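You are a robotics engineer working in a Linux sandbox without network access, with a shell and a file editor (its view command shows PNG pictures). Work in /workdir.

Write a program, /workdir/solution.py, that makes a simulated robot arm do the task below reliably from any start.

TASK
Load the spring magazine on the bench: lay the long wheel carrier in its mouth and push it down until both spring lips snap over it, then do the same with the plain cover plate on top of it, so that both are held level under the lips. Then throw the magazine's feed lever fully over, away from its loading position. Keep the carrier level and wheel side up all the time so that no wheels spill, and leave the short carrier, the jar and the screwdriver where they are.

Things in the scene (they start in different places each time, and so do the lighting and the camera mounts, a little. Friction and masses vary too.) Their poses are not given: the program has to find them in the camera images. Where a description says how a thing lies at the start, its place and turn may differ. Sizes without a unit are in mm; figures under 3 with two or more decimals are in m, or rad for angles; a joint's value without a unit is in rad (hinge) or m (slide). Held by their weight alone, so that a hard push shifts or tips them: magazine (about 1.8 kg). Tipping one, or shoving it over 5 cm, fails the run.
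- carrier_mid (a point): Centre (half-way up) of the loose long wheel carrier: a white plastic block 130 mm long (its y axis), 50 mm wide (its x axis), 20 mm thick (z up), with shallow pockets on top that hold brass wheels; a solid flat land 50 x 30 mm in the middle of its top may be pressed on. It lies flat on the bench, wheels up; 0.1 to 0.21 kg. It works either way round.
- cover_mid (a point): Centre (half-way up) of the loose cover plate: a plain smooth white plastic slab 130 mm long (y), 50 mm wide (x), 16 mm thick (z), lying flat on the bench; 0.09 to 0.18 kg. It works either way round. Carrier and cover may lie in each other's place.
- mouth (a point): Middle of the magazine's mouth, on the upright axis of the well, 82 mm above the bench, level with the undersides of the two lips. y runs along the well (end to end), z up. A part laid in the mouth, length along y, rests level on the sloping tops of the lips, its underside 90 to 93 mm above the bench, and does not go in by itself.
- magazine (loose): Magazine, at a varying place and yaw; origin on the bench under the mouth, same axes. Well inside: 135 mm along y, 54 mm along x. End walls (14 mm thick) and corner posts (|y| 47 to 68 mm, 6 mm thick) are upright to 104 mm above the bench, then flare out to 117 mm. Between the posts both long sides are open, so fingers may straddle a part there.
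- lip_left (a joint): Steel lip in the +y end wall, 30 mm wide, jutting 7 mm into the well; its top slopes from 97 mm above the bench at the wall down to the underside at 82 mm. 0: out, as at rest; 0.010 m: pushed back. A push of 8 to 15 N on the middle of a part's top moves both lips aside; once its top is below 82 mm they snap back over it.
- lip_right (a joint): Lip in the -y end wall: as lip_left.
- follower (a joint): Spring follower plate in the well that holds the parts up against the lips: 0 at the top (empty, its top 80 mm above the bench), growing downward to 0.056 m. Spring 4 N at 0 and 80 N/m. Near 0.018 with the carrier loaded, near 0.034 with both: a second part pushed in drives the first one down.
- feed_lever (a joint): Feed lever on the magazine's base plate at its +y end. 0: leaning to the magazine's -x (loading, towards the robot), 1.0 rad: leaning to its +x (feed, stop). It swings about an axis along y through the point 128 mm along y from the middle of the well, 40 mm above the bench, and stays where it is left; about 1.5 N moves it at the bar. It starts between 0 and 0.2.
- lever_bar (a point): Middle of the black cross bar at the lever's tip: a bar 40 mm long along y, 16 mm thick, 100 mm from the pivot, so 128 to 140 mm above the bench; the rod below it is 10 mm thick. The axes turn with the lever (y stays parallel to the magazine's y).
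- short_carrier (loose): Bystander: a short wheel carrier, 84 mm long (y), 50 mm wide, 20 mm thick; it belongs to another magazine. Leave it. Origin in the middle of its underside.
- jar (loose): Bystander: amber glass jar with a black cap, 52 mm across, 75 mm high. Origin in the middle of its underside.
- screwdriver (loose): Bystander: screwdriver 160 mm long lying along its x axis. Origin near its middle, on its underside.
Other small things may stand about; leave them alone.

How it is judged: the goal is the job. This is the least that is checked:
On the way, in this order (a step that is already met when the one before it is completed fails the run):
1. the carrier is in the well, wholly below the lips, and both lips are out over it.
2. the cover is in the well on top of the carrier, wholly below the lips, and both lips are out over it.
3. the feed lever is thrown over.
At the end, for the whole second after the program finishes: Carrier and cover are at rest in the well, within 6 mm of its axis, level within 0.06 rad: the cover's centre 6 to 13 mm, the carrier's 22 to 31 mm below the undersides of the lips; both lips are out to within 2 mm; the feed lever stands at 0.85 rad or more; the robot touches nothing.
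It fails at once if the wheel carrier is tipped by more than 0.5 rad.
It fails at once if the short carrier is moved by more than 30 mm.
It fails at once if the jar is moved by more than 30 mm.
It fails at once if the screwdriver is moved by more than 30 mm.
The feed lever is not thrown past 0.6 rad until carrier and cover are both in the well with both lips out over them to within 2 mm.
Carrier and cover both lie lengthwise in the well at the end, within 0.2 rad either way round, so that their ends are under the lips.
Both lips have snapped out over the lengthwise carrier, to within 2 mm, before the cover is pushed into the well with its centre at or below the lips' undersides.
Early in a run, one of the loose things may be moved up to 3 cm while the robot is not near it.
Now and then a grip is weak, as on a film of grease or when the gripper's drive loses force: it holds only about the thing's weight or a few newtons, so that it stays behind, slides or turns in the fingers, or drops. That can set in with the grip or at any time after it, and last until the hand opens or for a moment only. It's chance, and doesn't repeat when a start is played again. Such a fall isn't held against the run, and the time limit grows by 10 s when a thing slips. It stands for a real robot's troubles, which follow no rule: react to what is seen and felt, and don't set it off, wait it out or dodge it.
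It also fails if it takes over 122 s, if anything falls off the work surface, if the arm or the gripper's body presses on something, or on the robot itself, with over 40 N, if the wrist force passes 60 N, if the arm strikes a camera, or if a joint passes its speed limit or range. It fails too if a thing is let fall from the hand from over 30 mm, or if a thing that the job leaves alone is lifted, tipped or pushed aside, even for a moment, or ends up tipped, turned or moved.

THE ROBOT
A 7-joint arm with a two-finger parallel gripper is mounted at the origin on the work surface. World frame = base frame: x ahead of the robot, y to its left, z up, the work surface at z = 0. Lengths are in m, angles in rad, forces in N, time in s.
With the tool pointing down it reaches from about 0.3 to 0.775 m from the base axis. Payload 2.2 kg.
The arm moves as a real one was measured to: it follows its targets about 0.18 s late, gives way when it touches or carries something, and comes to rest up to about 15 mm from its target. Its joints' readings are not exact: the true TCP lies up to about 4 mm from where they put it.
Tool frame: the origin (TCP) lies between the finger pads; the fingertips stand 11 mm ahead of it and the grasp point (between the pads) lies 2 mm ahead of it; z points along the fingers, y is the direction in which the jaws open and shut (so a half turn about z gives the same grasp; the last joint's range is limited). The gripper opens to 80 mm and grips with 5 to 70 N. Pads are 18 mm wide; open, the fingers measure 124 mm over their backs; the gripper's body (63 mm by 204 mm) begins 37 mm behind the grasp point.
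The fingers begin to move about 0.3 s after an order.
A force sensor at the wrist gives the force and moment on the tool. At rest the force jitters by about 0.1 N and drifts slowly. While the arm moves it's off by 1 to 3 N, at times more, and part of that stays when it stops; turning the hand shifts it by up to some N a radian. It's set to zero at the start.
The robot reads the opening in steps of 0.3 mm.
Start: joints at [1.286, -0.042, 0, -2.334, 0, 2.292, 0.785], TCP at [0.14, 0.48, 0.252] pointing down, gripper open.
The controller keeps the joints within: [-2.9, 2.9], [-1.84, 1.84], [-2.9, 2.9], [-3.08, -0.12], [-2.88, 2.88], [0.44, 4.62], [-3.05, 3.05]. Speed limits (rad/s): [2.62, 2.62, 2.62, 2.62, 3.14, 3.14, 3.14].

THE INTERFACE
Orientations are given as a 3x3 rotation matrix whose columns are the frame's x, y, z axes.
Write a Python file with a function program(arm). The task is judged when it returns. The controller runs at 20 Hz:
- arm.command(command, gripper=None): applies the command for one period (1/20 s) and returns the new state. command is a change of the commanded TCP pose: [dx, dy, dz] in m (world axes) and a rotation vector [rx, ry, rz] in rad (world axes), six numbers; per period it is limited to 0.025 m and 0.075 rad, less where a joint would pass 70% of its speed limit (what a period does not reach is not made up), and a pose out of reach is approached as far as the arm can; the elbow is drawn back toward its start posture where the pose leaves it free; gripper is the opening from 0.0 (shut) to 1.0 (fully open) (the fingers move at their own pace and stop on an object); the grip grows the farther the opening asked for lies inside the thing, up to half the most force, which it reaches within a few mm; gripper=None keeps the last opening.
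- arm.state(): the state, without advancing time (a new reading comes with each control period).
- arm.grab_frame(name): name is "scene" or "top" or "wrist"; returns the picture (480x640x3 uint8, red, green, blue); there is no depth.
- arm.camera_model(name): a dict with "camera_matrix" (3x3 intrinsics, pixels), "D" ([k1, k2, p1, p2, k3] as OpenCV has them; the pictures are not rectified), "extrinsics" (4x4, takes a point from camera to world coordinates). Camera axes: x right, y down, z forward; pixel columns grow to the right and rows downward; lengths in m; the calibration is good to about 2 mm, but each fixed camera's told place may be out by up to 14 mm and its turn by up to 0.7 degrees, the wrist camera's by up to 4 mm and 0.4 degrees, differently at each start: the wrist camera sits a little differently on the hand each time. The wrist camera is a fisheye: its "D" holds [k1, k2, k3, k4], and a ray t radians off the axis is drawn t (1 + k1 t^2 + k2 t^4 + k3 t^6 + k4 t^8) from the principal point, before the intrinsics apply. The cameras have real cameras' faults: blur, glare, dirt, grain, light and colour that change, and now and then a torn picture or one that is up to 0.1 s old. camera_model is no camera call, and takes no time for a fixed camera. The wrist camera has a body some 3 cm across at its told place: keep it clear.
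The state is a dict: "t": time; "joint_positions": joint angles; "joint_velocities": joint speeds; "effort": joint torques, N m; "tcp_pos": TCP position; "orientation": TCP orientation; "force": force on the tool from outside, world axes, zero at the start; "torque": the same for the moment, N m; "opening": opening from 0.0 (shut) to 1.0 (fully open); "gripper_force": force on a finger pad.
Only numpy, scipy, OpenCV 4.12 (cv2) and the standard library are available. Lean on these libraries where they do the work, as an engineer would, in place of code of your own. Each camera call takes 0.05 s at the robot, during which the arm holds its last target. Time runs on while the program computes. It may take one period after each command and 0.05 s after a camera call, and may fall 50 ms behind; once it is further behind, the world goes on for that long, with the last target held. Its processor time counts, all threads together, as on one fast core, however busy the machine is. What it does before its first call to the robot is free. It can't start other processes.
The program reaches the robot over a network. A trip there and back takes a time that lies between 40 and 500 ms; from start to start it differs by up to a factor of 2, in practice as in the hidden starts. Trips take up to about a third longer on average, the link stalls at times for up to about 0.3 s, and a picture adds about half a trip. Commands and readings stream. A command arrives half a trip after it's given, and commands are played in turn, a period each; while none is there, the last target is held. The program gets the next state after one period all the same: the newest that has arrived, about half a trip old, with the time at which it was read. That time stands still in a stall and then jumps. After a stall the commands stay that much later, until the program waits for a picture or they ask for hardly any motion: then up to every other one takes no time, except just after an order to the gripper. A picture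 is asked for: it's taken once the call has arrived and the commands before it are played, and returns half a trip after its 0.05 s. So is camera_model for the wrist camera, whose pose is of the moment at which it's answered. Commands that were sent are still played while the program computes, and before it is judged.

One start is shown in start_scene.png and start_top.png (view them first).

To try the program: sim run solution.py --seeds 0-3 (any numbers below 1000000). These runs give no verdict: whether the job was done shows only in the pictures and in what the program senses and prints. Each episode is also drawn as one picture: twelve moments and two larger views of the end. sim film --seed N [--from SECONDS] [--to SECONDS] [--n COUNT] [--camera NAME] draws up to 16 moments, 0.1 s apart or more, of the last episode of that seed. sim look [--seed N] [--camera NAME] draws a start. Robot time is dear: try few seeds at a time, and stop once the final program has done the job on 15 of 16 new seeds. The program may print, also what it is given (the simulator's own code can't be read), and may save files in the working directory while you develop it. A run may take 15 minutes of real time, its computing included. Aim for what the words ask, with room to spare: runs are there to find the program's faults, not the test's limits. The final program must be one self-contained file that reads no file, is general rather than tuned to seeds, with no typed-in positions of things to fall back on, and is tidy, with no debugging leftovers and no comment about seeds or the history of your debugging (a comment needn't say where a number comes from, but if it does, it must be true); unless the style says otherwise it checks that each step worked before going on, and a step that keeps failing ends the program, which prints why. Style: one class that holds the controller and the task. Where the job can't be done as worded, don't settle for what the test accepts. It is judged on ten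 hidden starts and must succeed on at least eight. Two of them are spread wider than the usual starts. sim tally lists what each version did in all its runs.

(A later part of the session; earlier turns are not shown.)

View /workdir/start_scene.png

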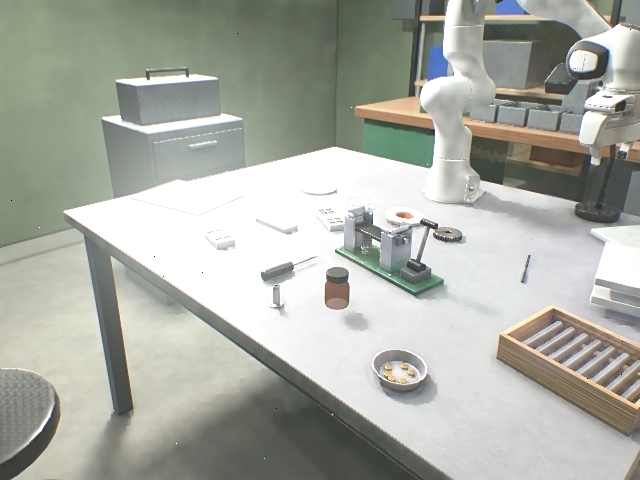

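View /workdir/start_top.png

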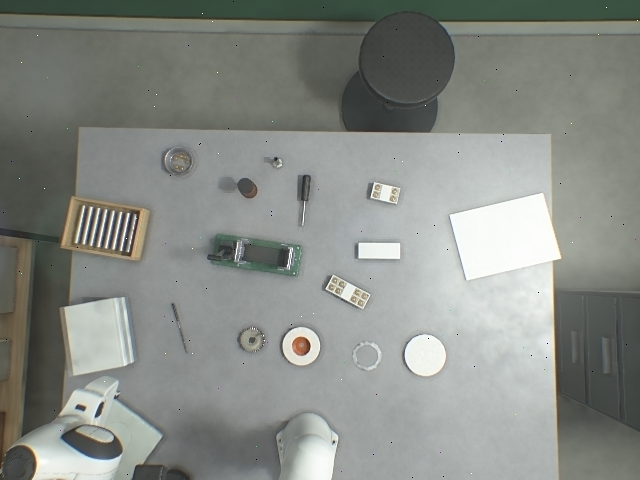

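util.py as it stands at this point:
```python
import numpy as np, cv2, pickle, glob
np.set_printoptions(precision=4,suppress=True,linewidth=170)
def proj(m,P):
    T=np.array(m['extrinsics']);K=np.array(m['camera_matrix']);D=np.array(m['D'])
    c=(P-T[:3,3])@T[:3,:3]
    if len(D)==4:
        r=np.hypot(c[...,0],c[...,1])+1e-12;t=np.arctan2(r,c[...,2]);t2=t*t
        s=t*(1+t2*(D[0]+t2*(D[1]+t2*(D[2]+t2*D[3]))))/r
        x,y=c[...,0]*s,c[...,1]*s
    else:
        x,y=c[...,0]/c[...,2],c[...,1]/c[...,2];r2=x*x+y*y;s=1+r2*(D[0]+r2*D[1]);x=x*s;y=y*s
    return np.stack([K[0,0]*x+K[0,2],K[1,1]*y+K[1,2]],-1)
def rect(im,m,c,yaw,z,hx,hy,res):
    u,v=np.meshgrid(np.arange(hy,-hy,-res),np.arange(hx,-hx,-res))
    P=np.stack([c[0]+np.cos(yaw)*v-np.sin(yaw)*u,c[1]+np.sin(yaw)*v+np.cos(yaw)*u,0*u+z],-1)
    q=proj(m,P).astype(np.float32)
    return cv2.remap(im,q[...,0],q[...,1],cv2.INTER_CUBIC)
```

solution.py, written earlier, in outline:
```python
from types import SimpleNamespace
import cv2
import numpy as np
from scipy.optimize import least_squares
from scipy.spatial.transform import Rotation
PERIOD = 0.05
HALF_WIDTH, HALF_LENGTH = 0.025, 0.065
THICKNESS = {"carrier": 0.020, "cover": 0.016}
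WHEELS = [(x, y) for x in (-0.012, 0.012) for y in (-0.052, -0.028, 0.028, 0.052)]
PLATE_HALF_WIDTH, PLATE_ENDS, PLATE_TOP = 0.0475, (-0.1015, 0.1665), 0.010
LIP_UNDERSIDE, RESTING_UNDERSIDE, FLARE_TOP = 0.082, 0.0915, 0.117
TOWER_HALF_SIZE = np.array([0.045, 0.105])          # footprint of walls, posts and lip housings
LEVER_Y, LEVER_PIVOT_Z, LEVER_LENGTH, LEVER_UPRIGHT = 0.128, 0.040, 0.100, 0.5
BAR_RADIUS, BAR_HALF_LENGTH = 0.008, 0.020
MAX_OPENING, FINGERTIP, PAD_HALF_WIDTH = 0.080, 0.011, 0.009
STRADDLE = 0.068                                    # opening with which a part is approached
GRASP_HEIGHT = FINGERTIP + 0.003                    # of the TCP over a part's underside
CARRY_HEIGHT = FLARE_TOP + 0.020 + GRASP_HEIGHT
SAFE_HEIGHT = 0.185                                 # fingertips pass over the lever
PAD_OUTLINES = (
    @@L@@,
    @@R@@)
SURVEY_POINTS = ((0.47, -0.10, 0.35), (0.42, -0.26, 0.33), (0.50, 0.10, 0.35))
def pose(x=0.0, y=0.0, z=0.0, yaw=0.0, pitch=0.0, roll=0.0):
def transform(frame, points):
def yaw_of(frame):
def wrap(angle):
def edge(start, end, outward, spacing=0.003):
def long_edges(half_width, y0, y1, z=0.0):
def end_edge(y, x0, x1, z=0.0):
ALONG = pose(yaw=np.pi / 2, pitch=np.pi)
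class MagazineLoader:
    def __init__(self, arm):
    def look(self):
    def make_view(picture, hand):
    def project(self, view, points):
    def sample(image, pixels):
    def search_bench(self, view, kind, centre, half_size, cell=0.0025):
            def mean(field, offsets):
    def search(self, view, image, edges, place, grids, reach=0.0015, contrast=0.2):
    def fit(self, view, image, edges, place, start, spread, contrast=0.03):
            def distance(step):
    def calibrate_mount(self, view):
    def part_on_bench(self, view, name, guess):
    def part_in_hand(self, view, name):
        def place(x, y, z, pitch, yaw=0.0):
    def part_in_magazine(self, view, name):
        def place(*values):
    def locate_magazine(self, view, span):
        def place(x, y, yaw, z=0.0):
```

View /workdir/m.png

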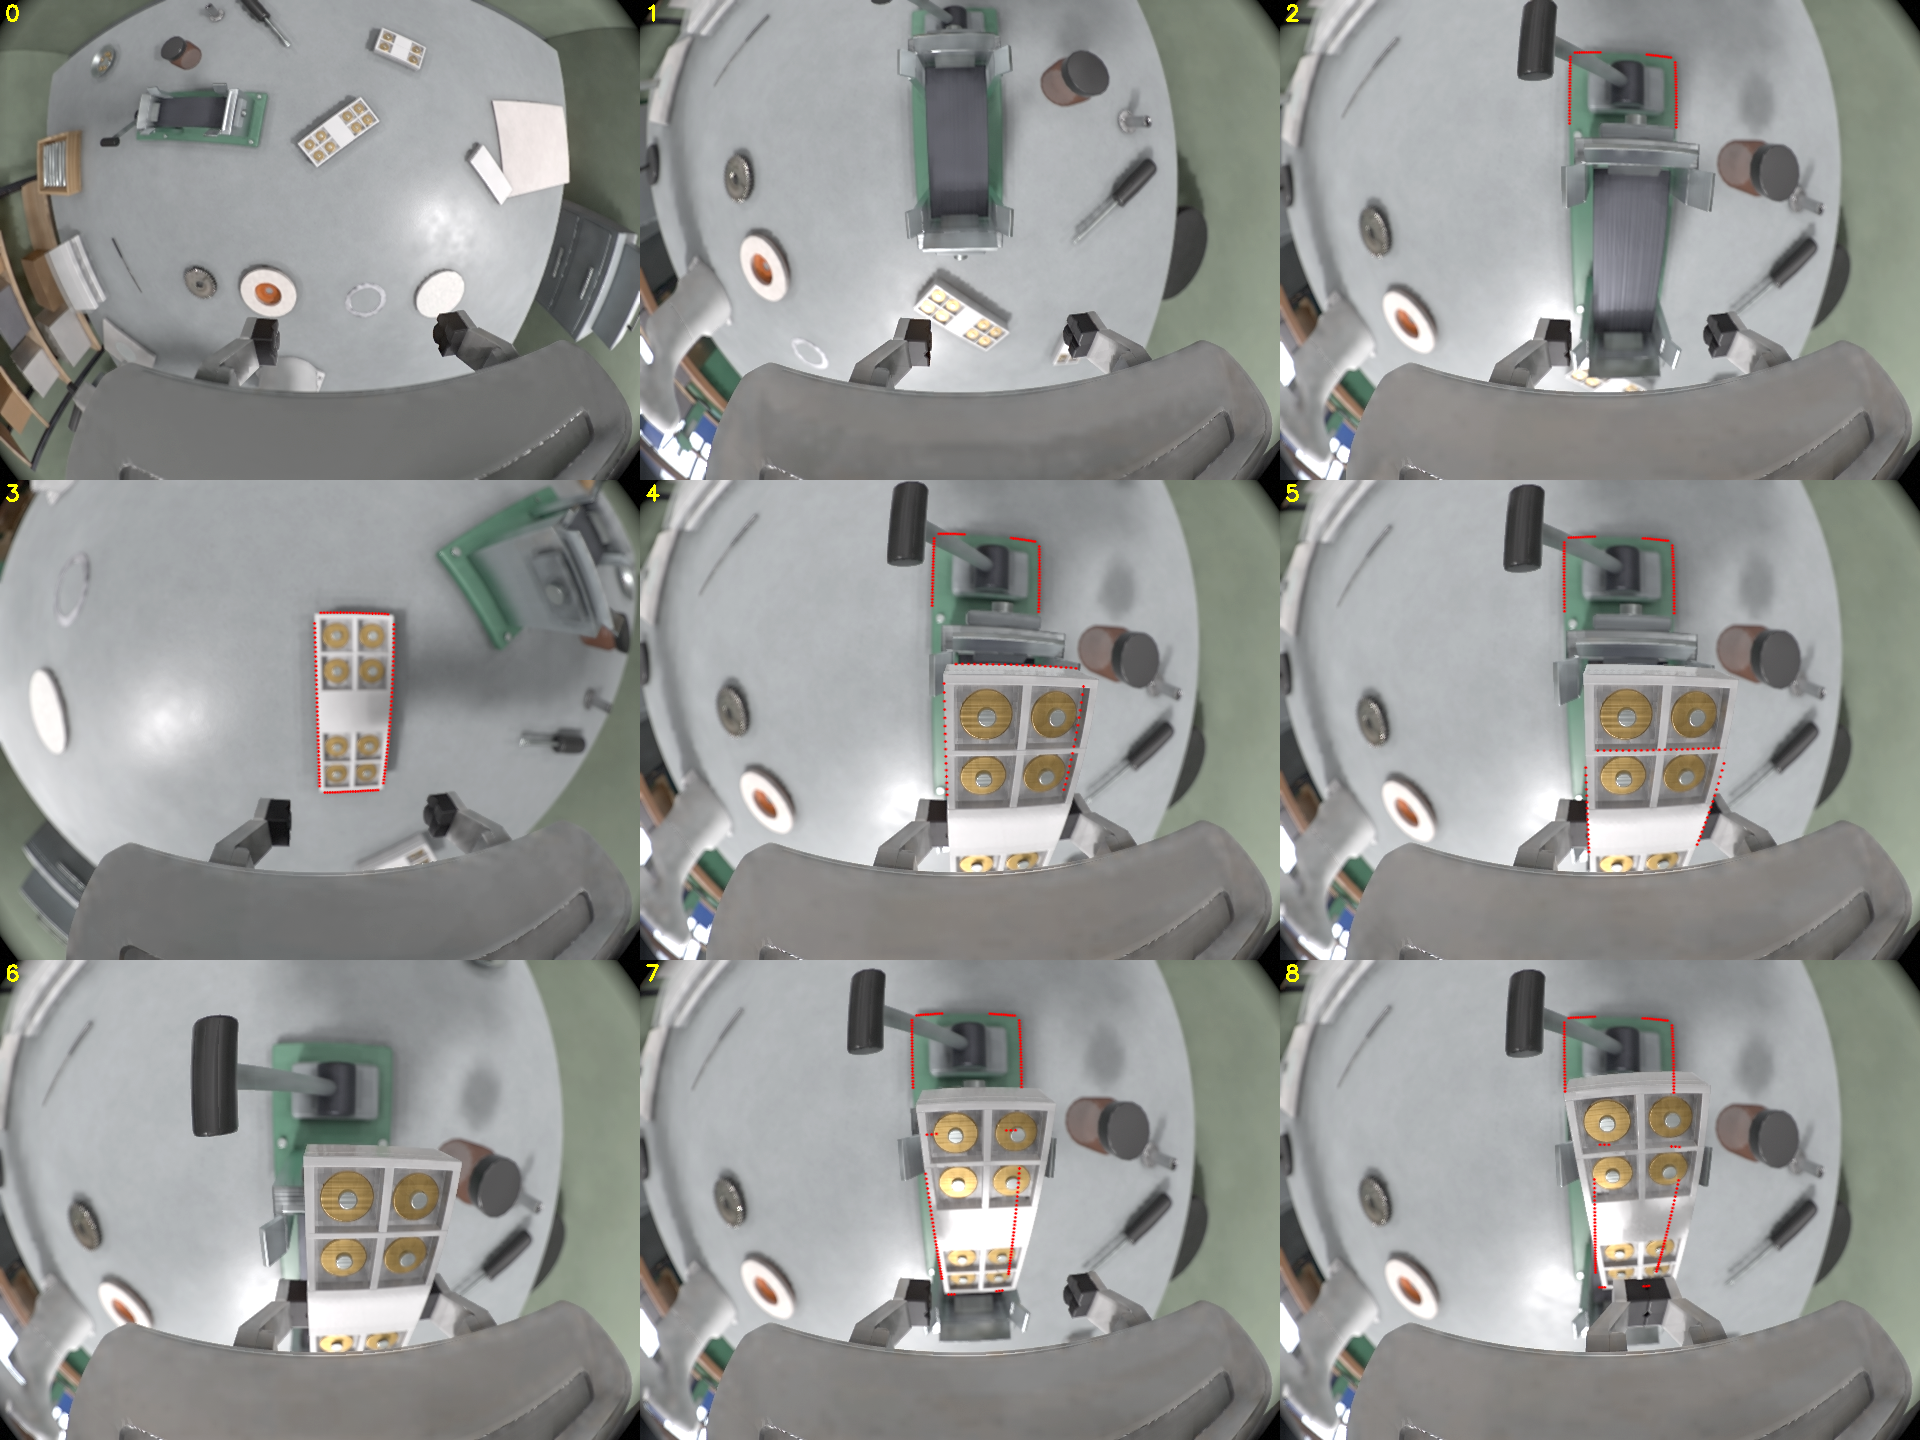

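```bash
cd /workdir; cat > kin.py <<'EOF'
import numpy as np
from scipy.spatial.transform import Rotation as Rot
DH=[(0,.333,0),(0,0,-1),(0,.316,1),(.0825,0,1),(-.0825,.384,-1),(0,0,1),(.088,0,1)]
def fk(q):
    T=np.eye(4);ax=[];o=[]
    for (a,d,al),t in zip(DH,q):
        al*=np.pi/2;ca,sa,c,s=np.cos(al),np.sin(al),np.cos(t),np.sin(t)
        T=T@np.array([[c,-s,0,a],[s*ca,c*ca,-sa,-d*sa],[s*sa,c*sa,ca,d*ca],[0,0,0,1]]);ax.append(T[:3,2]);o.append(T[:3,3])
    p=T[:3,3]+T[:3,2]*.2104
    J=np.array([np.r_[np.cross(a,p-b),a] for a,b in zip(ax,o)]).T
    return p,T[:3,:3]@Rot.from_euler('z',-np.pi/4).as_matrix(),J
EOF
cat > id1.py <<'EOF'
from util import *
from kin import *
import solution as S
import matplotlib
EOF
python3 -c "import matplotlib" ; python3 -c "
from util import *
from kin import *
d=pickle.load(open('data/s13_0.pkl','rb'))
for l in d['log'][::150]:
    st=l[4];p,R,J=fk(st['joint_positions']);print(p-st['tcp_pos'],Rot.from_matrix(R@st['orientation'].T).as_rotvec())
np.set_printoptions(precision=3)
for l in d['log'][::2]:
    st=l[4]
    if 10.7<st['t']<15.5 or 27.5<st['t']<30.5: print('%.2f'%st['t'],st['joint_positions'],st['joint_velocities'],np.round(st['effort'],2))
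"
```

```text
[ 0.      0.     -0.0022] [-0. -0.  0.]
[-0.     -0.     -0.0022] [0. 0. 0.]
[ 0.     -0.     -0.0022] [-0.  0.  0.]
[-0.0001 -0.     -0.0022] [0. 0. 0.]
[ 0.      0.     -0.0022] [-0. -0.  0.]
10.83 [-0.242  0.517  0.016 -1.988 -0.004  2.499 -1.643] [ 0.    -0.     0.001 -0.    -0.002 -0.001 -0.002] [ -0.16 -41.46   0.77  18.44  -0.46   2.63  -0.53]
10.88 [-0.242  0.517  0.016 -1.988 -0.004  2.498 -1.643] [-0.001  0.002  0.002  0.001 -0.     0.    -0.   ] [ -0.16 -41.46   0.78  18.45  -0.45   2.64  -0.53]
11.04 [-0.242  0.517  0.016 -1.988 -0.004  2.499 -1.644] [ 0.001 -0.    -0.    -0.    -0.002  0.001 -0.002] [ -0.17 -41.43   0.78  18.46  -0.44   2.63  -0.52]
11.14 [-0.242  0.517  0.016 -1.988 -0.004  2.499 -1.644] [ 0.001 -0.    -0.001  0.001  0.003  0.002 -0.001] [ -0.   -41.12   0.87  18.18  -0.44   2.65  -0.52]
11.23 [-0.242  0.517  0.016 -1.988 -0.004  2.499 -1.644] [-0.002  0.006  0.006 -0.002  0.     0.013 -0.001] [  0.71 -39.44   1.33  16.85  -0.45   2.66  -0.48]
11.31 [-0.242  0.518  0.017 -1.99  -0.004  2.502 -1.644] [ 0.018  0.03   0.009 -0.045 -0.001  0.091  0.001] [  1.13 -38.17   1.54  15.98  -0.43   2.67  -0.33]
11.45 [-0.235  0.53   0.018 -2.003 -0.004  2.528 -1.644] [ 0.072  0.14   0.004 -0.125  0.002  0.258  0.   ] [  1.   -38.13   1.47  15.91  -0.33   2.68   0.07]
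11.53 [-0.228  0.544  0.018 -2.013 -0.004  2.552 -1.644] [ 0.09   0.188 -0.    -0.128 -0.     0.305  0.001] [  0.55 -39.37   1.14  16.33  -0.25   2.67   0.28]
11.62 [-0.22   0.562  0.018 -2.024 -0.004  2.579 -1.644] [ 0.083  0.196 -0.002 -0.091  0.001  0.272 -0.002] [ -0.01 -41.02   0.68  16.81  -0.16   2.69   0.43]
11.75 [-0.212  0.582  0.018 -2.031 -0.004  2.604 -1.644] [ 0.04   0.113  0.002 -0.021  0.     0.125  0.001] [ -0.4  -42.44   0.24  16.99  -0.11   2.71   0.46]
11.83 [-0.21   0.588  0.018 -2.032 -0.004  2.611 -1.644] [ 0.008  0.037 -0.001 -0.002  0.003  0.043  0.   ] [ -0.11 -41.92   0.37  16.51  -0.14   2.67   0.42]
11.94 [-0.21   0.589  0.018 -2.032 -0.004  2.613 -1.644] [ 0.     0.003 -0.001  0.    -0.003  0.014  0.   ] [  0.08 -41.27   0.46  16.16  -0.12   2.56   0.41]
12.04 [-0.21   0.589  0.018 -2.032 -0.004  2.614 -1.644] [-0.    -0.002  0.001  0.005  0.001 -0.001 -0.   ] [  0.1  -41.31   0.43  16.22  -0.11   2.65   0.4 ]
12.14 [-0.21   0.589  0.018 -2.032 -0.004  2.614 -1.644] [ 0.     0.002 -0.002 -0.     0.     0.007  0.   ] [  0.24 -41.16   0.37  16.    -0.13   2.66   0.41]
12.24 [-0.21   0.589  0.018 -2.032 -0.004  2.616 -1.644] [ 0.002 -0.001  0.003 -0.002 -0.     0.02   0.   ] [  0.38 -41.09   0.24  15.72  -0.16   2.67   0.49]
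12.31 [-0.21   0.589  0.018 -2.032 -0.004  2.617 -1.644] [-0.001 -0.001  0.     0.002 -0.     0.02   0.   ] [  0.41 -41.13   0.12  15.64  -0.19   2.63   0.5 ]
12.43 [-0.21   0.589  0.018 -2.032 -0.004  2.619 -1.643] [-0.    -0.     0.003  0.001 -0.001  0.01   0.008] [  0.51 -41.19   0.01  15.5   -0.21   2.66   0.53]
12.53 [-0.21   0.589  0.018 -2.032 -0.004  2.62  -1.642] [ 0.     0.001  0.003 -0.004 -0.001  0.015  0.012] [  0.58 -41.25  -0.13  15.45  -0.25   2.66   0.53]
12.63 [-0.209  0.589  0.018 -2.033 -0.004  2.622 -1.641] [ 0.011 -0.001 -0.011 -0.013 -0.001  0.023  0.019] [  0.56 -41.36  -0.19  15.43  -0.3    2.66   0.52]
12.74 [-0.208  0.589  0.016 -2.034 -0.004  2.625 -1.639] [ 0.022  0.    -0.016 -0.016 -0.     0.02   0.021] [  0.52 -41.54  -0.24  15.47  -0.35   2.66   0.54]
12.84 [-0.206  0.589  0.014 -2.036 -0.004  2.627 -1.637] [ 0.022 -0.    -0.016 -0.015 -0.001  0.015  0.02 ] [  0.49 -41.64  -0.26  15.47  -0.38   2.66   0.52]
12.93 [-0.204  0.589  0.013 -2.037 -0.004  2.628 -1.635] [ 0.022  0.003 -0.021 -0.014 -0.001  0.013  0.019] [  0.52 -41.72  -0.28  15.44  -0.42   2.67   0.52]
13.04 [-0.201  0.589  0.011 -2.039 -0.004  2.63  -1.633] [ 0.021  0.    -0.018 -0.014  0.001  0.012  0.017] [  0.49 -41.86  -0.32  15.42  -0.46   2.66   0.53]
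13.09 [-0.2    0.589  0.01  -2.039 -0.004  2.63  -1.633] [ 0.019 -0.001 -0.022 -0.011 -0.001  0.009  0.015] [  0.5  -41.93  -0.32  15.43  -0.5    2.66   0.54]
13.22 [-0.198  0.589  0.007 -2.041 -0.004  2.631 -1.631] [ 0.017  0.    -0.016 -0.017  0.002  0.014  0.011] [  0.48 -41.56  -0.38  15.28  -0.51   2.66   0.54]
13.33 [-0.196  0.589  0.006 -2.044 -0.004  2.634 -1.63 ] [ 0.013 -0.    -0.012 -0.036 -0.003  0.035  0.005] [  0.5  -40.55  -0.4   15.19  -0.55   2.65   0.53]
13.42 [-0.195  0.589  0.005 -2.047 -0.004  2.638 -1.63 ] [ 0.011 -0.    -0.012 -0.049  0.001  0.049  0.005] [  0.5  -39.63  -0.4   15.17  -0.59   2.67   0.53]
13.51 [-0.195  0.59   0.004 -2.052 -0.004  2.643 -1.63 ] [ 0.005  0.032 -0.009 -0.039 -0.002  0.072  0.001] [  0.5  -38.99  -0.43  15.1   -0.6    2.67   0.52]
13.51 [-0.195  0.59   0.004 -2.052 -0.004  2.643 -1.63 ] [ 0.005  0.032 -0.009 -0.039 -0.002  0.072  0.001] [  0.5  -38.99  -0.43  15.1   -0.6    2.67   0.52]
13.74 [-0.193  0.611  0.002 -2.054 -0.004  2.665 -1.629] [ 0.002  0.122 -0.004  0.002 -0.001  0.118 -0.002] [  0.51 -39.72  -0.45  15.29  -0.64   2.65   0.5 ]
13.82 [-0.193  0.621  0.002 -2.054 -0.004  2.675 -1.629] [ 0.004  0.119 -0.004  0.    -0.003  0.106  0.   ] [  0.51 -40.49  -0.41  15.7   -0.67   2.66   0.49]
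13.94 [-0.193  0.632  0.001 -2.054 -0.004  2.684 -1.629] [-0.001  0.064 -0.001 -0.001  0.002  0.061 -0.001] [  0.53 -40.95  -0.41  15.98  -0.66   2.69   0.47]
14.03 [-0.193  0.636  0.001 -2.054 -0.004  2.689 -1.629] [ 0.     0.04  -0.001 -0.001 -0.001  0.042 -0.   ] [  0.52 -40.48  -0.42  15.9   -0.66   2.67   0.47]
14.12 [-0.193  0.639  0.001 -2.054 -0.004  2.692 -1.629] [ 0.001  0.025 -0.001  0.001 -0.002  0.024  0.   ] [  0.53 -40.39  -0.44  15.95  -0.65   2.66   0.45]
14.22 [-0.193  0.641  0.001 -2.054 -0.004  2.694 -1.629] [-0.     0.023  0.001  0.001 -0.001  0.028 -0.001] [  0.52 -39.62  -0.41  15.96  -0.66   2.63   0.43]
14.33 [-0.192  0.645  0.001 -2.054 -0.004  2.698 -1.63 ] [-0.002  0.05  -0.001 -0.002 -0.003  0.048 -0.002] [  0.5  -39.76  -0.41  16.55  -0.64   2.65   0.41]
14.44 [-0.192  0.651  0.001 -2.054 -0.004  2.703 -1.629] [ 0.001  0.055  0.001  0.017  0.002  0.033 -0.001] [  0.51 -40.49  -0.37  17.05  -0.66   2.67   0.37]
14.53 [-0.192  0.652  0.001 -2.052 -0.004  2.705 -1.629] [ 0.004  0.016  0.002  0.036 -0.006  0.007  0.   ] [  0.45 -39.73  -0.37  16.71  -0.64   2.55   0.36]
14.64 [-0.192  0.655  0.001 -2.048 -0.004  2.705 -1.629] [ 0.002  0.017 -0.001  0.026 -0.006  0.002 -0.004] [  0.42 -39.28  -0.38  16.8   -0.66   2.44   0.35]
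14.74 [-0.192  0.655  0.001 -2.048 -0.005  2.705 -1.629] [ 0.002  0.001 -0.001  0.004 -0.002 -0.001 -0.002] [  0.47 -39.37  -0.33  17.5   -0.65   2.53   0.32]
14.83 [-0.192  0.655  0.001 -2.047 -0.005  2.705 -1.629] [-0.001  0.005 -0.001  0.009 -0.001  0.008  0.002] [  0.47 -39.43  -0.29  17.87  -0.63   2.53   0.31]
14.94 [-0.192  0.658  0.001 -2.042 -0.005  2.704 -1.63 ] [ 0.001  0.013 -0.001  0.03   0.004  0.028  0.007] [  0.42 -39.62  -0.3   17.83  -0.62   2.39   0.26]
15.02 [-0.192  0.662  0.001 -2.036 -0.005  2.704 -1.629] [-0.002  0.068 -0.     0.108  0.     0.003  0.001] [  0.45 -39.99  -0.28  16.86  -0.61   2.13   0.24]
15.12 [-0.192  0.665  0.001 -2.029 -0.005  2.701 -1.629] [ 0.     0.046 -0.002  0.079  0.002 -0.005 -0.001] [  0.42 -39.92  -0.29  16.74  -0.6    2.12   0.24]
15.23 [-0.192  0.668  0.001 -2.023 -0.005  2.699 -1.629] [-0.001  0.024  0.001  0.037  0.001 -0.011  0.008] [  0.43 -40.01  -0.29  16.9   -0.6    2.19   0.24]
15.33 [-0.192  0.669  0.001 -2.022 -0.005  2.699 -1.629] [-0.001  0.003 -0.013  0.005  0.006  0.006  0.002] [  0.6  -39.94  -0.05  17.22  -0.6    2.26   0.22]
15.41 [-0.192  0.669  0.    -2.022 -0.005  2.699 -1.629] [ 0.001  0.011 -0.009  0.018 -0.001  0.001 -0.   ] [  0.8  -40.     0.16  17.    -0.6    2.21   0.22]
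27.88 [ 0.192  0.492 -0.018 -1.868 -0.011  2.371 -0.376] [ 0.    -0.     0.    -0.002  0.001 -0.001  0.001] [ -0.26 -42.83   0.39  18.67   0.42   2.09  -0.53]
27.98 [ 0.192  0.492 -0.018 -1.868 -0.011  2.371 -0.376] [ 0.     0.002 -0.     0.001  0.001 -0.002  0.001] [ -0.27 -42.83   0.39  18.68   0.42   2.08  -0.52]
28.05 [ 0.192  0.492 -0.018 -1.868 -0.011  2.371 -0.376] [ 0.001  0.    -0.001 -0.001 -0.002  0.    -0.002] [ -0.27 -42.83   0.39  18.69   0.42   2.09  -0.52]
28.17 [ 0.192  0.492 -0.018 -1.868 -0.011  2.371 -0.376] [-0.    -0.     0.    -0.002 -0.002  0.002 -0.02 ] [ -0.1  -42.87   0.73  18.55   0.5    2.01  -0.55]
28.27 [ 0.192  0.492 -0.018 -1.868 -0.011  2.371 -0.38 ] [ 0.002  0.002  0.007 -0.013  0.    -0.002 -0.042] [ -0.03 -43.06   1.04  18.52   0.67   1.96  -0.53]
28.38 [ 0.192  0.492 -0.016 -1.87  -0.011  2.371 -0.384] [ 0.001 -0.001  0.019 -0.016  0.    -0.001 -0.039] [ -0.22 -43.27   0.94  18.61   0.79   1.9   -0.52]
28.46 [ 0.192  0.491 -0.015 -1.871 -0.011  2.371 -0.387] [-0.    -0.006  0.02  -0.02  -0.002  0.001 -0.033] [ -0.39 -43.31   0.84  18.65   0.84   1.87  -0.53]
28.52 [ 0.192  0.491 -0.013 -1.873 -0.011  2.371 -0.39 ] [ 0.001 -0.009  0.018 -0.021  0.001 -0.    -0.037] [ -0.46 -43.3    0.86  18.62   0.92   1.84  -0.53]
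28.66 [ 0.192  0.489 -0.011 -1.876 -0.011  2.371 -0.394] [-0.002 -0.016  0.016 -0.022 -0.001  0.001 -0.031] [ -0.57 -43.18   0.91  18.58   1.08   1.75  -0.53]
28.73 [ 0.192  0.488 -0.009 -1.878 -0.011  2.371 -0.396] [ 0.001 -0.017  0.02  -0.026 -0.001 -0.003 -0.028] [ -0.68 -43.09   0.92  18.58   1.17   1.72  -0.53]
28.87 [ 0.192  0.486 -0.007 -1.881 -0.011  2.37  -0.4  ] [-0.001 -0.015  0.011 -0.024 -0.001 -0.003 -0.018] [ -0.85 -42.99   0.89  18.56   1.32   1.68  -0.51]
28.97 [ 0.192  0.484 -0.006 -1.883 -0.011  2.37  -0.401] [-0.001 -0.013  0.01  -0.018 -0.001 -0.008 -0.015] [ -0.93 -42.94   0.92  18.56   1.43   1.69  -0.53]
29.07 [ 0.191  0.483 -0.005 -1.885 -0.011  2.369 -0.403] [-0.008 -0.009  0.013 -0.014  0.005 -0.007 -0.011] [ -0.94 -42.91   0.91  18.54   1.54   1.68  -0.53]
29.15 [ 0.19   0.482 -0.004 -1.886 -0.01   2.368 -0.404] [-0.011 -0.007  0.011 -0.01   0.017 -0.009 -0.011] [ -0.93 -42.88   0.94  18.55   1.51   1.7   -0.53]
29.27 [ 0.189  0.482 -0.003 -1.888 -0.007  2.368 -0.405] [-0.013  0.     0.007 -0.032  0.025  0.002 -0.007] [ -0.86 -41.34   1.01  18.03   1.49   1.91  -0.53]
29.38 [ 0.188  0.482 -0.003 -1.893 -0.004  2.368 -0.405] [-0.013  0.004  0.006 -0.079  0.029  0.001  0.001] [ -0.82 -39.79   1.05  18.08   1.48   2.51  -0.54]
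29.48 [ 0.187  0.485 -0.002 -1.901 -0.002  2.371 -0.405] [-0.011  0.055  0.003 -0.065  0.026  0.069  0.002] [ -0.81 -39.84   1.05  18.28   1.48   2.62  -0.52]
29.52 [ 0.186  0.487 -0.002 -1.903 -0.001  2.374 -0.405] [-0.012  0.067  0.003 -0.047  0.025  0.082  0.001] [ -0.81 -40.35   1.07  18.49   1.49   2.57  -0.51]
29.68 [ 0.184  0.497 -0.002 -1.906  0.003  2.384 -0.405] [-0.011  0.04   0.002 -0.001  0.014  0.038  0.   ] [ -0.79 -41.51   1.08  18.74   1.5    2.58  -0.47]
29.77 [ 0.183  0.499 -0.001 -1.906  0.004  2.387 -0.405] [-0.01   0.006  0.002  0.001  0.012  0.024 -0.002] [ -0.77 -41.2    1.11  18.75   1.48   2.59  -0.45]
29.85 [ 0.183  0.5   -0.001 -1.906  0.005  2.389 -0.405] [-0.007  0.001  0.003 -0.001  0.01   0.033 -0.001] [ -0.77 -40.95   1.13  18.78   1.49   2.56  -0.43]
29.98 [ 0.182  0.5   -0.001 -1.906  0.006  2.393 -0.405] [-0.001 -0.002  0.001  0.     0.005  0.034 -0.   ] [ -0.79 -40.8    1.11  19.02   1.49   2.56  -0.38]
30.07 [ 0.182  0.5   -0.001 -1.906  0.006  2.397 -0.405] [-0.003 -0.001  0.    -0.     0.004  0.036  0.002] [ -0.78 -40.69   1.08  19.15   1.47   2.57  -0.36]
30.18 [ 0.182  0.5   -0.001 -1.906  0.006  2.4   -0.405] [ 0.     0.001 -0.002 -0.001 -0.001  0.035  0.001] [ -0.78 -40.57   1.09  19.32   1.45   2.58  -0.36]
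30.26 [ 0.182  0.5   -0.001 -1.906  0.006  2.403 -0.405] [ 0.001  0.003  0.001  0.    -0.001  0.033  0.001] [ -0.74 -40.53   1.06  19.49   1.46   2.57  -0.32]
30.38 [ 0.182  0.5   -0.001 -1.906  0.006  2.407 -0.405] [ 0.001  0.005 -0.     0.002 -0.     0.028  0.001] [ -0.7  -40.43   1.08  19.71   1.41   2.58  -0.29]
30.47 [ 0.182  0.501 -0.001 -1.906  0.006  2.409 -0.405] [ 0.     0.016  0.002 -0.    -0.001  0.031  0.005] [ -0.66 -40.34   1.08  19.82   1.36   2.58  -0.29]
Traceback (most recent call last):
  File "<string>", line 1, in <module>
    import matplotlib
ModuleNotFoundError: No module named 'matplotlib'
```

```bash
cd /workdir; sed -i 's/.2104/.2082/' kin.py; cat > id1.py <<'EOF'
from util import *
from kin import *
from scipy.optimize import least_squares
def Y(q):
    T=np.eye(4);Ts=[]
    for (a,d,al),t in zip(DH,q):
        al*=np.pi/2;ca,sa,c,s=np.cos(al),np.sin(al),np.cos(t),np.sin(t)
        T=T@np.array([[c,-s,0,a],[s*ca,c*ca,-sa,-d*sa],[s*sa,c*sa,ca,d*ca],[0,0,0,1]]);Ts.append(T)
    y=np.zeros((7,28));g=np.array([0,0,9.81])
    for i in range(7):
        for j in range(i+1):
            w=np.cross(g,Ts[j][:3,2])
            y[j,4*i]=w@(Ts[i][:3,3]-Ts[j][:3,3]);y[j,4*i+1:4*i+4]=w@Ts[i][:3,:3]
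    return y
def load():
    d=pickle.load(open('data/s13_0.pkl','rb'))
    S=[[l[4] for l in d['log']]]
    S.append([s for p,s in pickle.load(open(glob.glob('data/ex1*')[0],'rb'))[0]])
    return S
if __name__=='__main__':
  A=[];b=[];jj=[];V=[]
  for ss in load():
    for s0,s,s1 in zip(ss,ss[1:],ss[2:]):
        if s['gripper_force']>0 or np.linalg.norm(s['force'])>2.5 or not 0.05<s1['t']-s0['t']<0.2: continue
        v=s['joint_velocities'];acc=(s1['joint_velocities']-s0['joint_velocities'])/(s1['t']-s0['t'])
        if np.abs(acc[:4]).max()>0.25: continue
        y=Y(s['joint_positions'])
        for j in range(7):
            if abs(v[j])>0.01:
                e=np.eye(7)[j];A.append(np.r_[y[j],e*np.sign(v[j]),e*v[j],e]);b.append(s['effort'][j]);jj.append(j);V.append(v[j])
  A=np.array(A);b=np.array(b);jj=np.array(jj)
  x=np.linalg.solve(A.T@A+1e-4*np.eye(A.shape[1]),A.T@b);r=A@x-b
  print('fric',x[28:35],'\nvisc',x[35:42],'\noff',x[42:]);print([(int((jj==j).sum()),round(r[jj==j].std(),3)) for j in range(7)])
  np.save('grav.npy',x)
EOF
python3 id1.py
cat > id2.py <<'EOF'
from id1 import *
import solution as S
x=np.load('grav.npy')
d=pickle.load(open('data/s13_0.pkl','rb'));L=d['log']
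rows=[]
for i in range(12,len(L)):
    mark,g,s,m,st=L[i]
    if np.abs(st['joint_velocities']).max()>0.05: continue
    s=L[i-8][2]
    if np.abs(L[i][2]-L[i-12][2])[:3].max()>0.005: continue
    Tt=S.pose(*s)@S.ALONG
    e=np.r_[Tt[:3,3]-st['tcp_pos'],Rot.from_matrix(Tt[:3,:3]@st['orientation'].T).as_rotvec()]
    q=st['joint_positions'];f=st['effort']-Y(q)@x[:28]
    rows.append((e,f,fk(q)[2],st['t']))
print(len(rows))
def res(p):
    o=[]
    for e,f,J,t in rows:
        K=np.diag(np.exp(p[:7]))+J.T@np.diag(np.exp(p[[7,7,7,8,8,8]]))@J
        o.append((J@np.linalg.solve(K,f-p[9:16])-e)*[1,1,1,.2,.2,.2])
    return np.ravel(o)*1e3
p0=np.r_[np.log([40,30,50,25,35,25,10,400,15]),x[42:]]
print(res(p0).reshape(-1,6).std(0),np.std([r[0] for r in rows],0)*1e3*[1,1,1,.2,.2,.2])
r=least_squares(lambda p:np.r_[res(p),p-p0],p0,loss='soft_l1');print(np.exp(r.x[:9]),r.x[9:],res(r.x).reshape(-1,6).std(0))
EOF
python3 id2.py
```

```text
fric [0.7506 1.1418 0.7447 1.247  1.0027 0.4427 0.5263] 
visc [-1.9297  1.4012 -1.4715 -0.097   0.5848  0.2431 -0.0539] 
off [-0.2032  1.3997  0.0081 -1.9433 -0.2187 -1.5396 -0.0045]
[(225, np.float64(0.124)), (114, np.float64(0.205)), (233, np.float64(0.122)), (143, np.float64(0.068)), (35, np.float64(0.018)), (81, np.float64(0.018)), (208, np.float64(0.023))]
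135
[1.2302 1.3766 0.7741 0.5842 0.7856 0.3315] [ 5.3901  4.0649 12.9843  3.3126  2.1114  2.8603]
[ 66.2484  39.5164  21.309   20.5123  31.0963  27.8015  10.5727 350.502   13.092 ] [-0.16    1.506   0.1957 -1.8007 -0.3585 -1.447   0.1456] [0.883  0.7263 0.6494 0.3637 0.5932 0.3167]
```

```bash
cd /workdir; cat > geo.py <<'EOF'
from util import *
import solution as S
d=pickle.load(open('data/s13_0.pkl','rb'))
M=[n for n in d['notes'] if n[0]=='magazine'][0][2]
o=[]
for i in (1,2):
  sh=d['shots'][i];m=dict(extrinsics=sh['hand']@d['mount'],camera_matrix=d['K'],D=d['D'])
  print(np.linalg.inv(M)@m['extrinsics'][:,3])
  for z in (0.08,0.117):
    r=rect(sh['picture'],m,M[:2,3],S.yaw_of(M),z+M[2,3],0.055,0.12,0.00025)[...,::-1]
    r=np.clip(r*(150/np.median(r)),0,255).astype(np.uint8);h,w=r.shape[:2]
    for y in (-80,-67.5,-60.5,-47,0,47,60.5,67.5,80): 
        for a,b in ((0,30),(h//2-15,h//2+15),(h-30,h)): cv2.line(r,(int(w/2+y/.25),a),(int(w/2+y/.25),b),(0,0,255),1)
    for x in (-40,-25,25,40): 
        for a in (w//2-200,w//2,w//2+200): cv2.line(r,(a-15,int(h/2+x/.25)),(a+15,int(h/2+x/.25)),(0,0,255),1)
    o.append(r)
cv2.imwrite('m.png',np.vstack([np.hstack(o[:2]),np.hstack(o[2:])]))
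# wheels
L=S.MagazineLoader.__new__(S.MagazineLoader);L.mount=d['mount'];L.intrinsics=d['K'];L.distortion=d['D']
def circ(c,r):
    a=np.arange(16)*np.pi/8;u=np.c_[np.cos(a),np.sin(a),0*a];return np.c_[u*r+[*c,0],u]
P=[n for n in d['notes'] if n[0]=='bench'][0][2];P[2,3]=0.02
for i in (3,4,5):
  sh=d['shots'][i];v=L.make_view(sh['picture'],sh['hand'])
  if i>3: P=sh['hand']@np.linalg.inv(S.ALONG)@S.pose(z=0.007)
  for r in (0.0075,0.008,0.0085):
    E=[circ(c,r) for c in S.WHEELS if i==3 or c[1]>0]
    pl=lambda *a:P@S.pose(*a)
    g=np.arange(-.004,.0041,.001)
    x,sc=L.search(v,v.brass,E,pl,[g,g,g-0.002],0.001)
    print(i,r,sc,*L.fit(v,v.brass,E,pl,np.r_[x,0,0,0],[.005]*3+[.05]*3))
EOF
python3 geo.py
```

View /workdir/m.png

```text
[-0.0006 -0.0079  0.2775  1.    ]
[-0.0216  0.0716  0.2307  1.    ]
3 0.0075 0.9304036 [ 0.0004 -0.0013 -0.0024  0.0013  0.0141 -0.0186] [0.9375 0.8125 0.75   0.625  0.875  0.875  0.8125 0.75  ]
3 0.008 0.945109 [ 0.0005 -0.0016 -0.0041 -0.0008 -0.0027 -0.0098] [1.     1.     0.9375 0.9375 1.     1.     1.     1.    ]
3 0.0085 0.9403215 [ 0.0004 -0.0019 -0.0047 -0.0014  0.0014 -0.002 ] [0.9375 1.     0.75   0.9375 0.8125 0.8125 0.875  0.8125]
4 0.0075 0.86946267 [-0.001   0.0026  0.0018 -0.0025 -0.0031 -0.0001] [0.4375 0.375  0.5    0.4375]
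4 0.008 0.98576236 [-0.0003  0.0019  0.0003  0.0019 -0.0044  0.0051] [0.625  0.5    0.6875 0.625 ]
4 0.0085 0.9971364 [ 0.0003  0.0011 -0.0016  0.0025  0.0002  0.0067] [1.    0.875 1.    1.   ]
5 0.0075 0.8684334 [-0.      0.0018 -0.0007  0.0243  0.0608 -0.0188] [0.5625 0.4375 0.5    0.625 ]
5 0.008 0.98439765 [-0.0003  0.0019  0.0002  0.0019 -0.0064 -0.0016] [0.5625 0.4375 0.6875 0.625 ]
5 0.0085 0.9969769 [ 0.0003  0.001  -0.0016  0.0033 -0.0018  0.0031] [1.     0.75   0.9375 1.    ]
```

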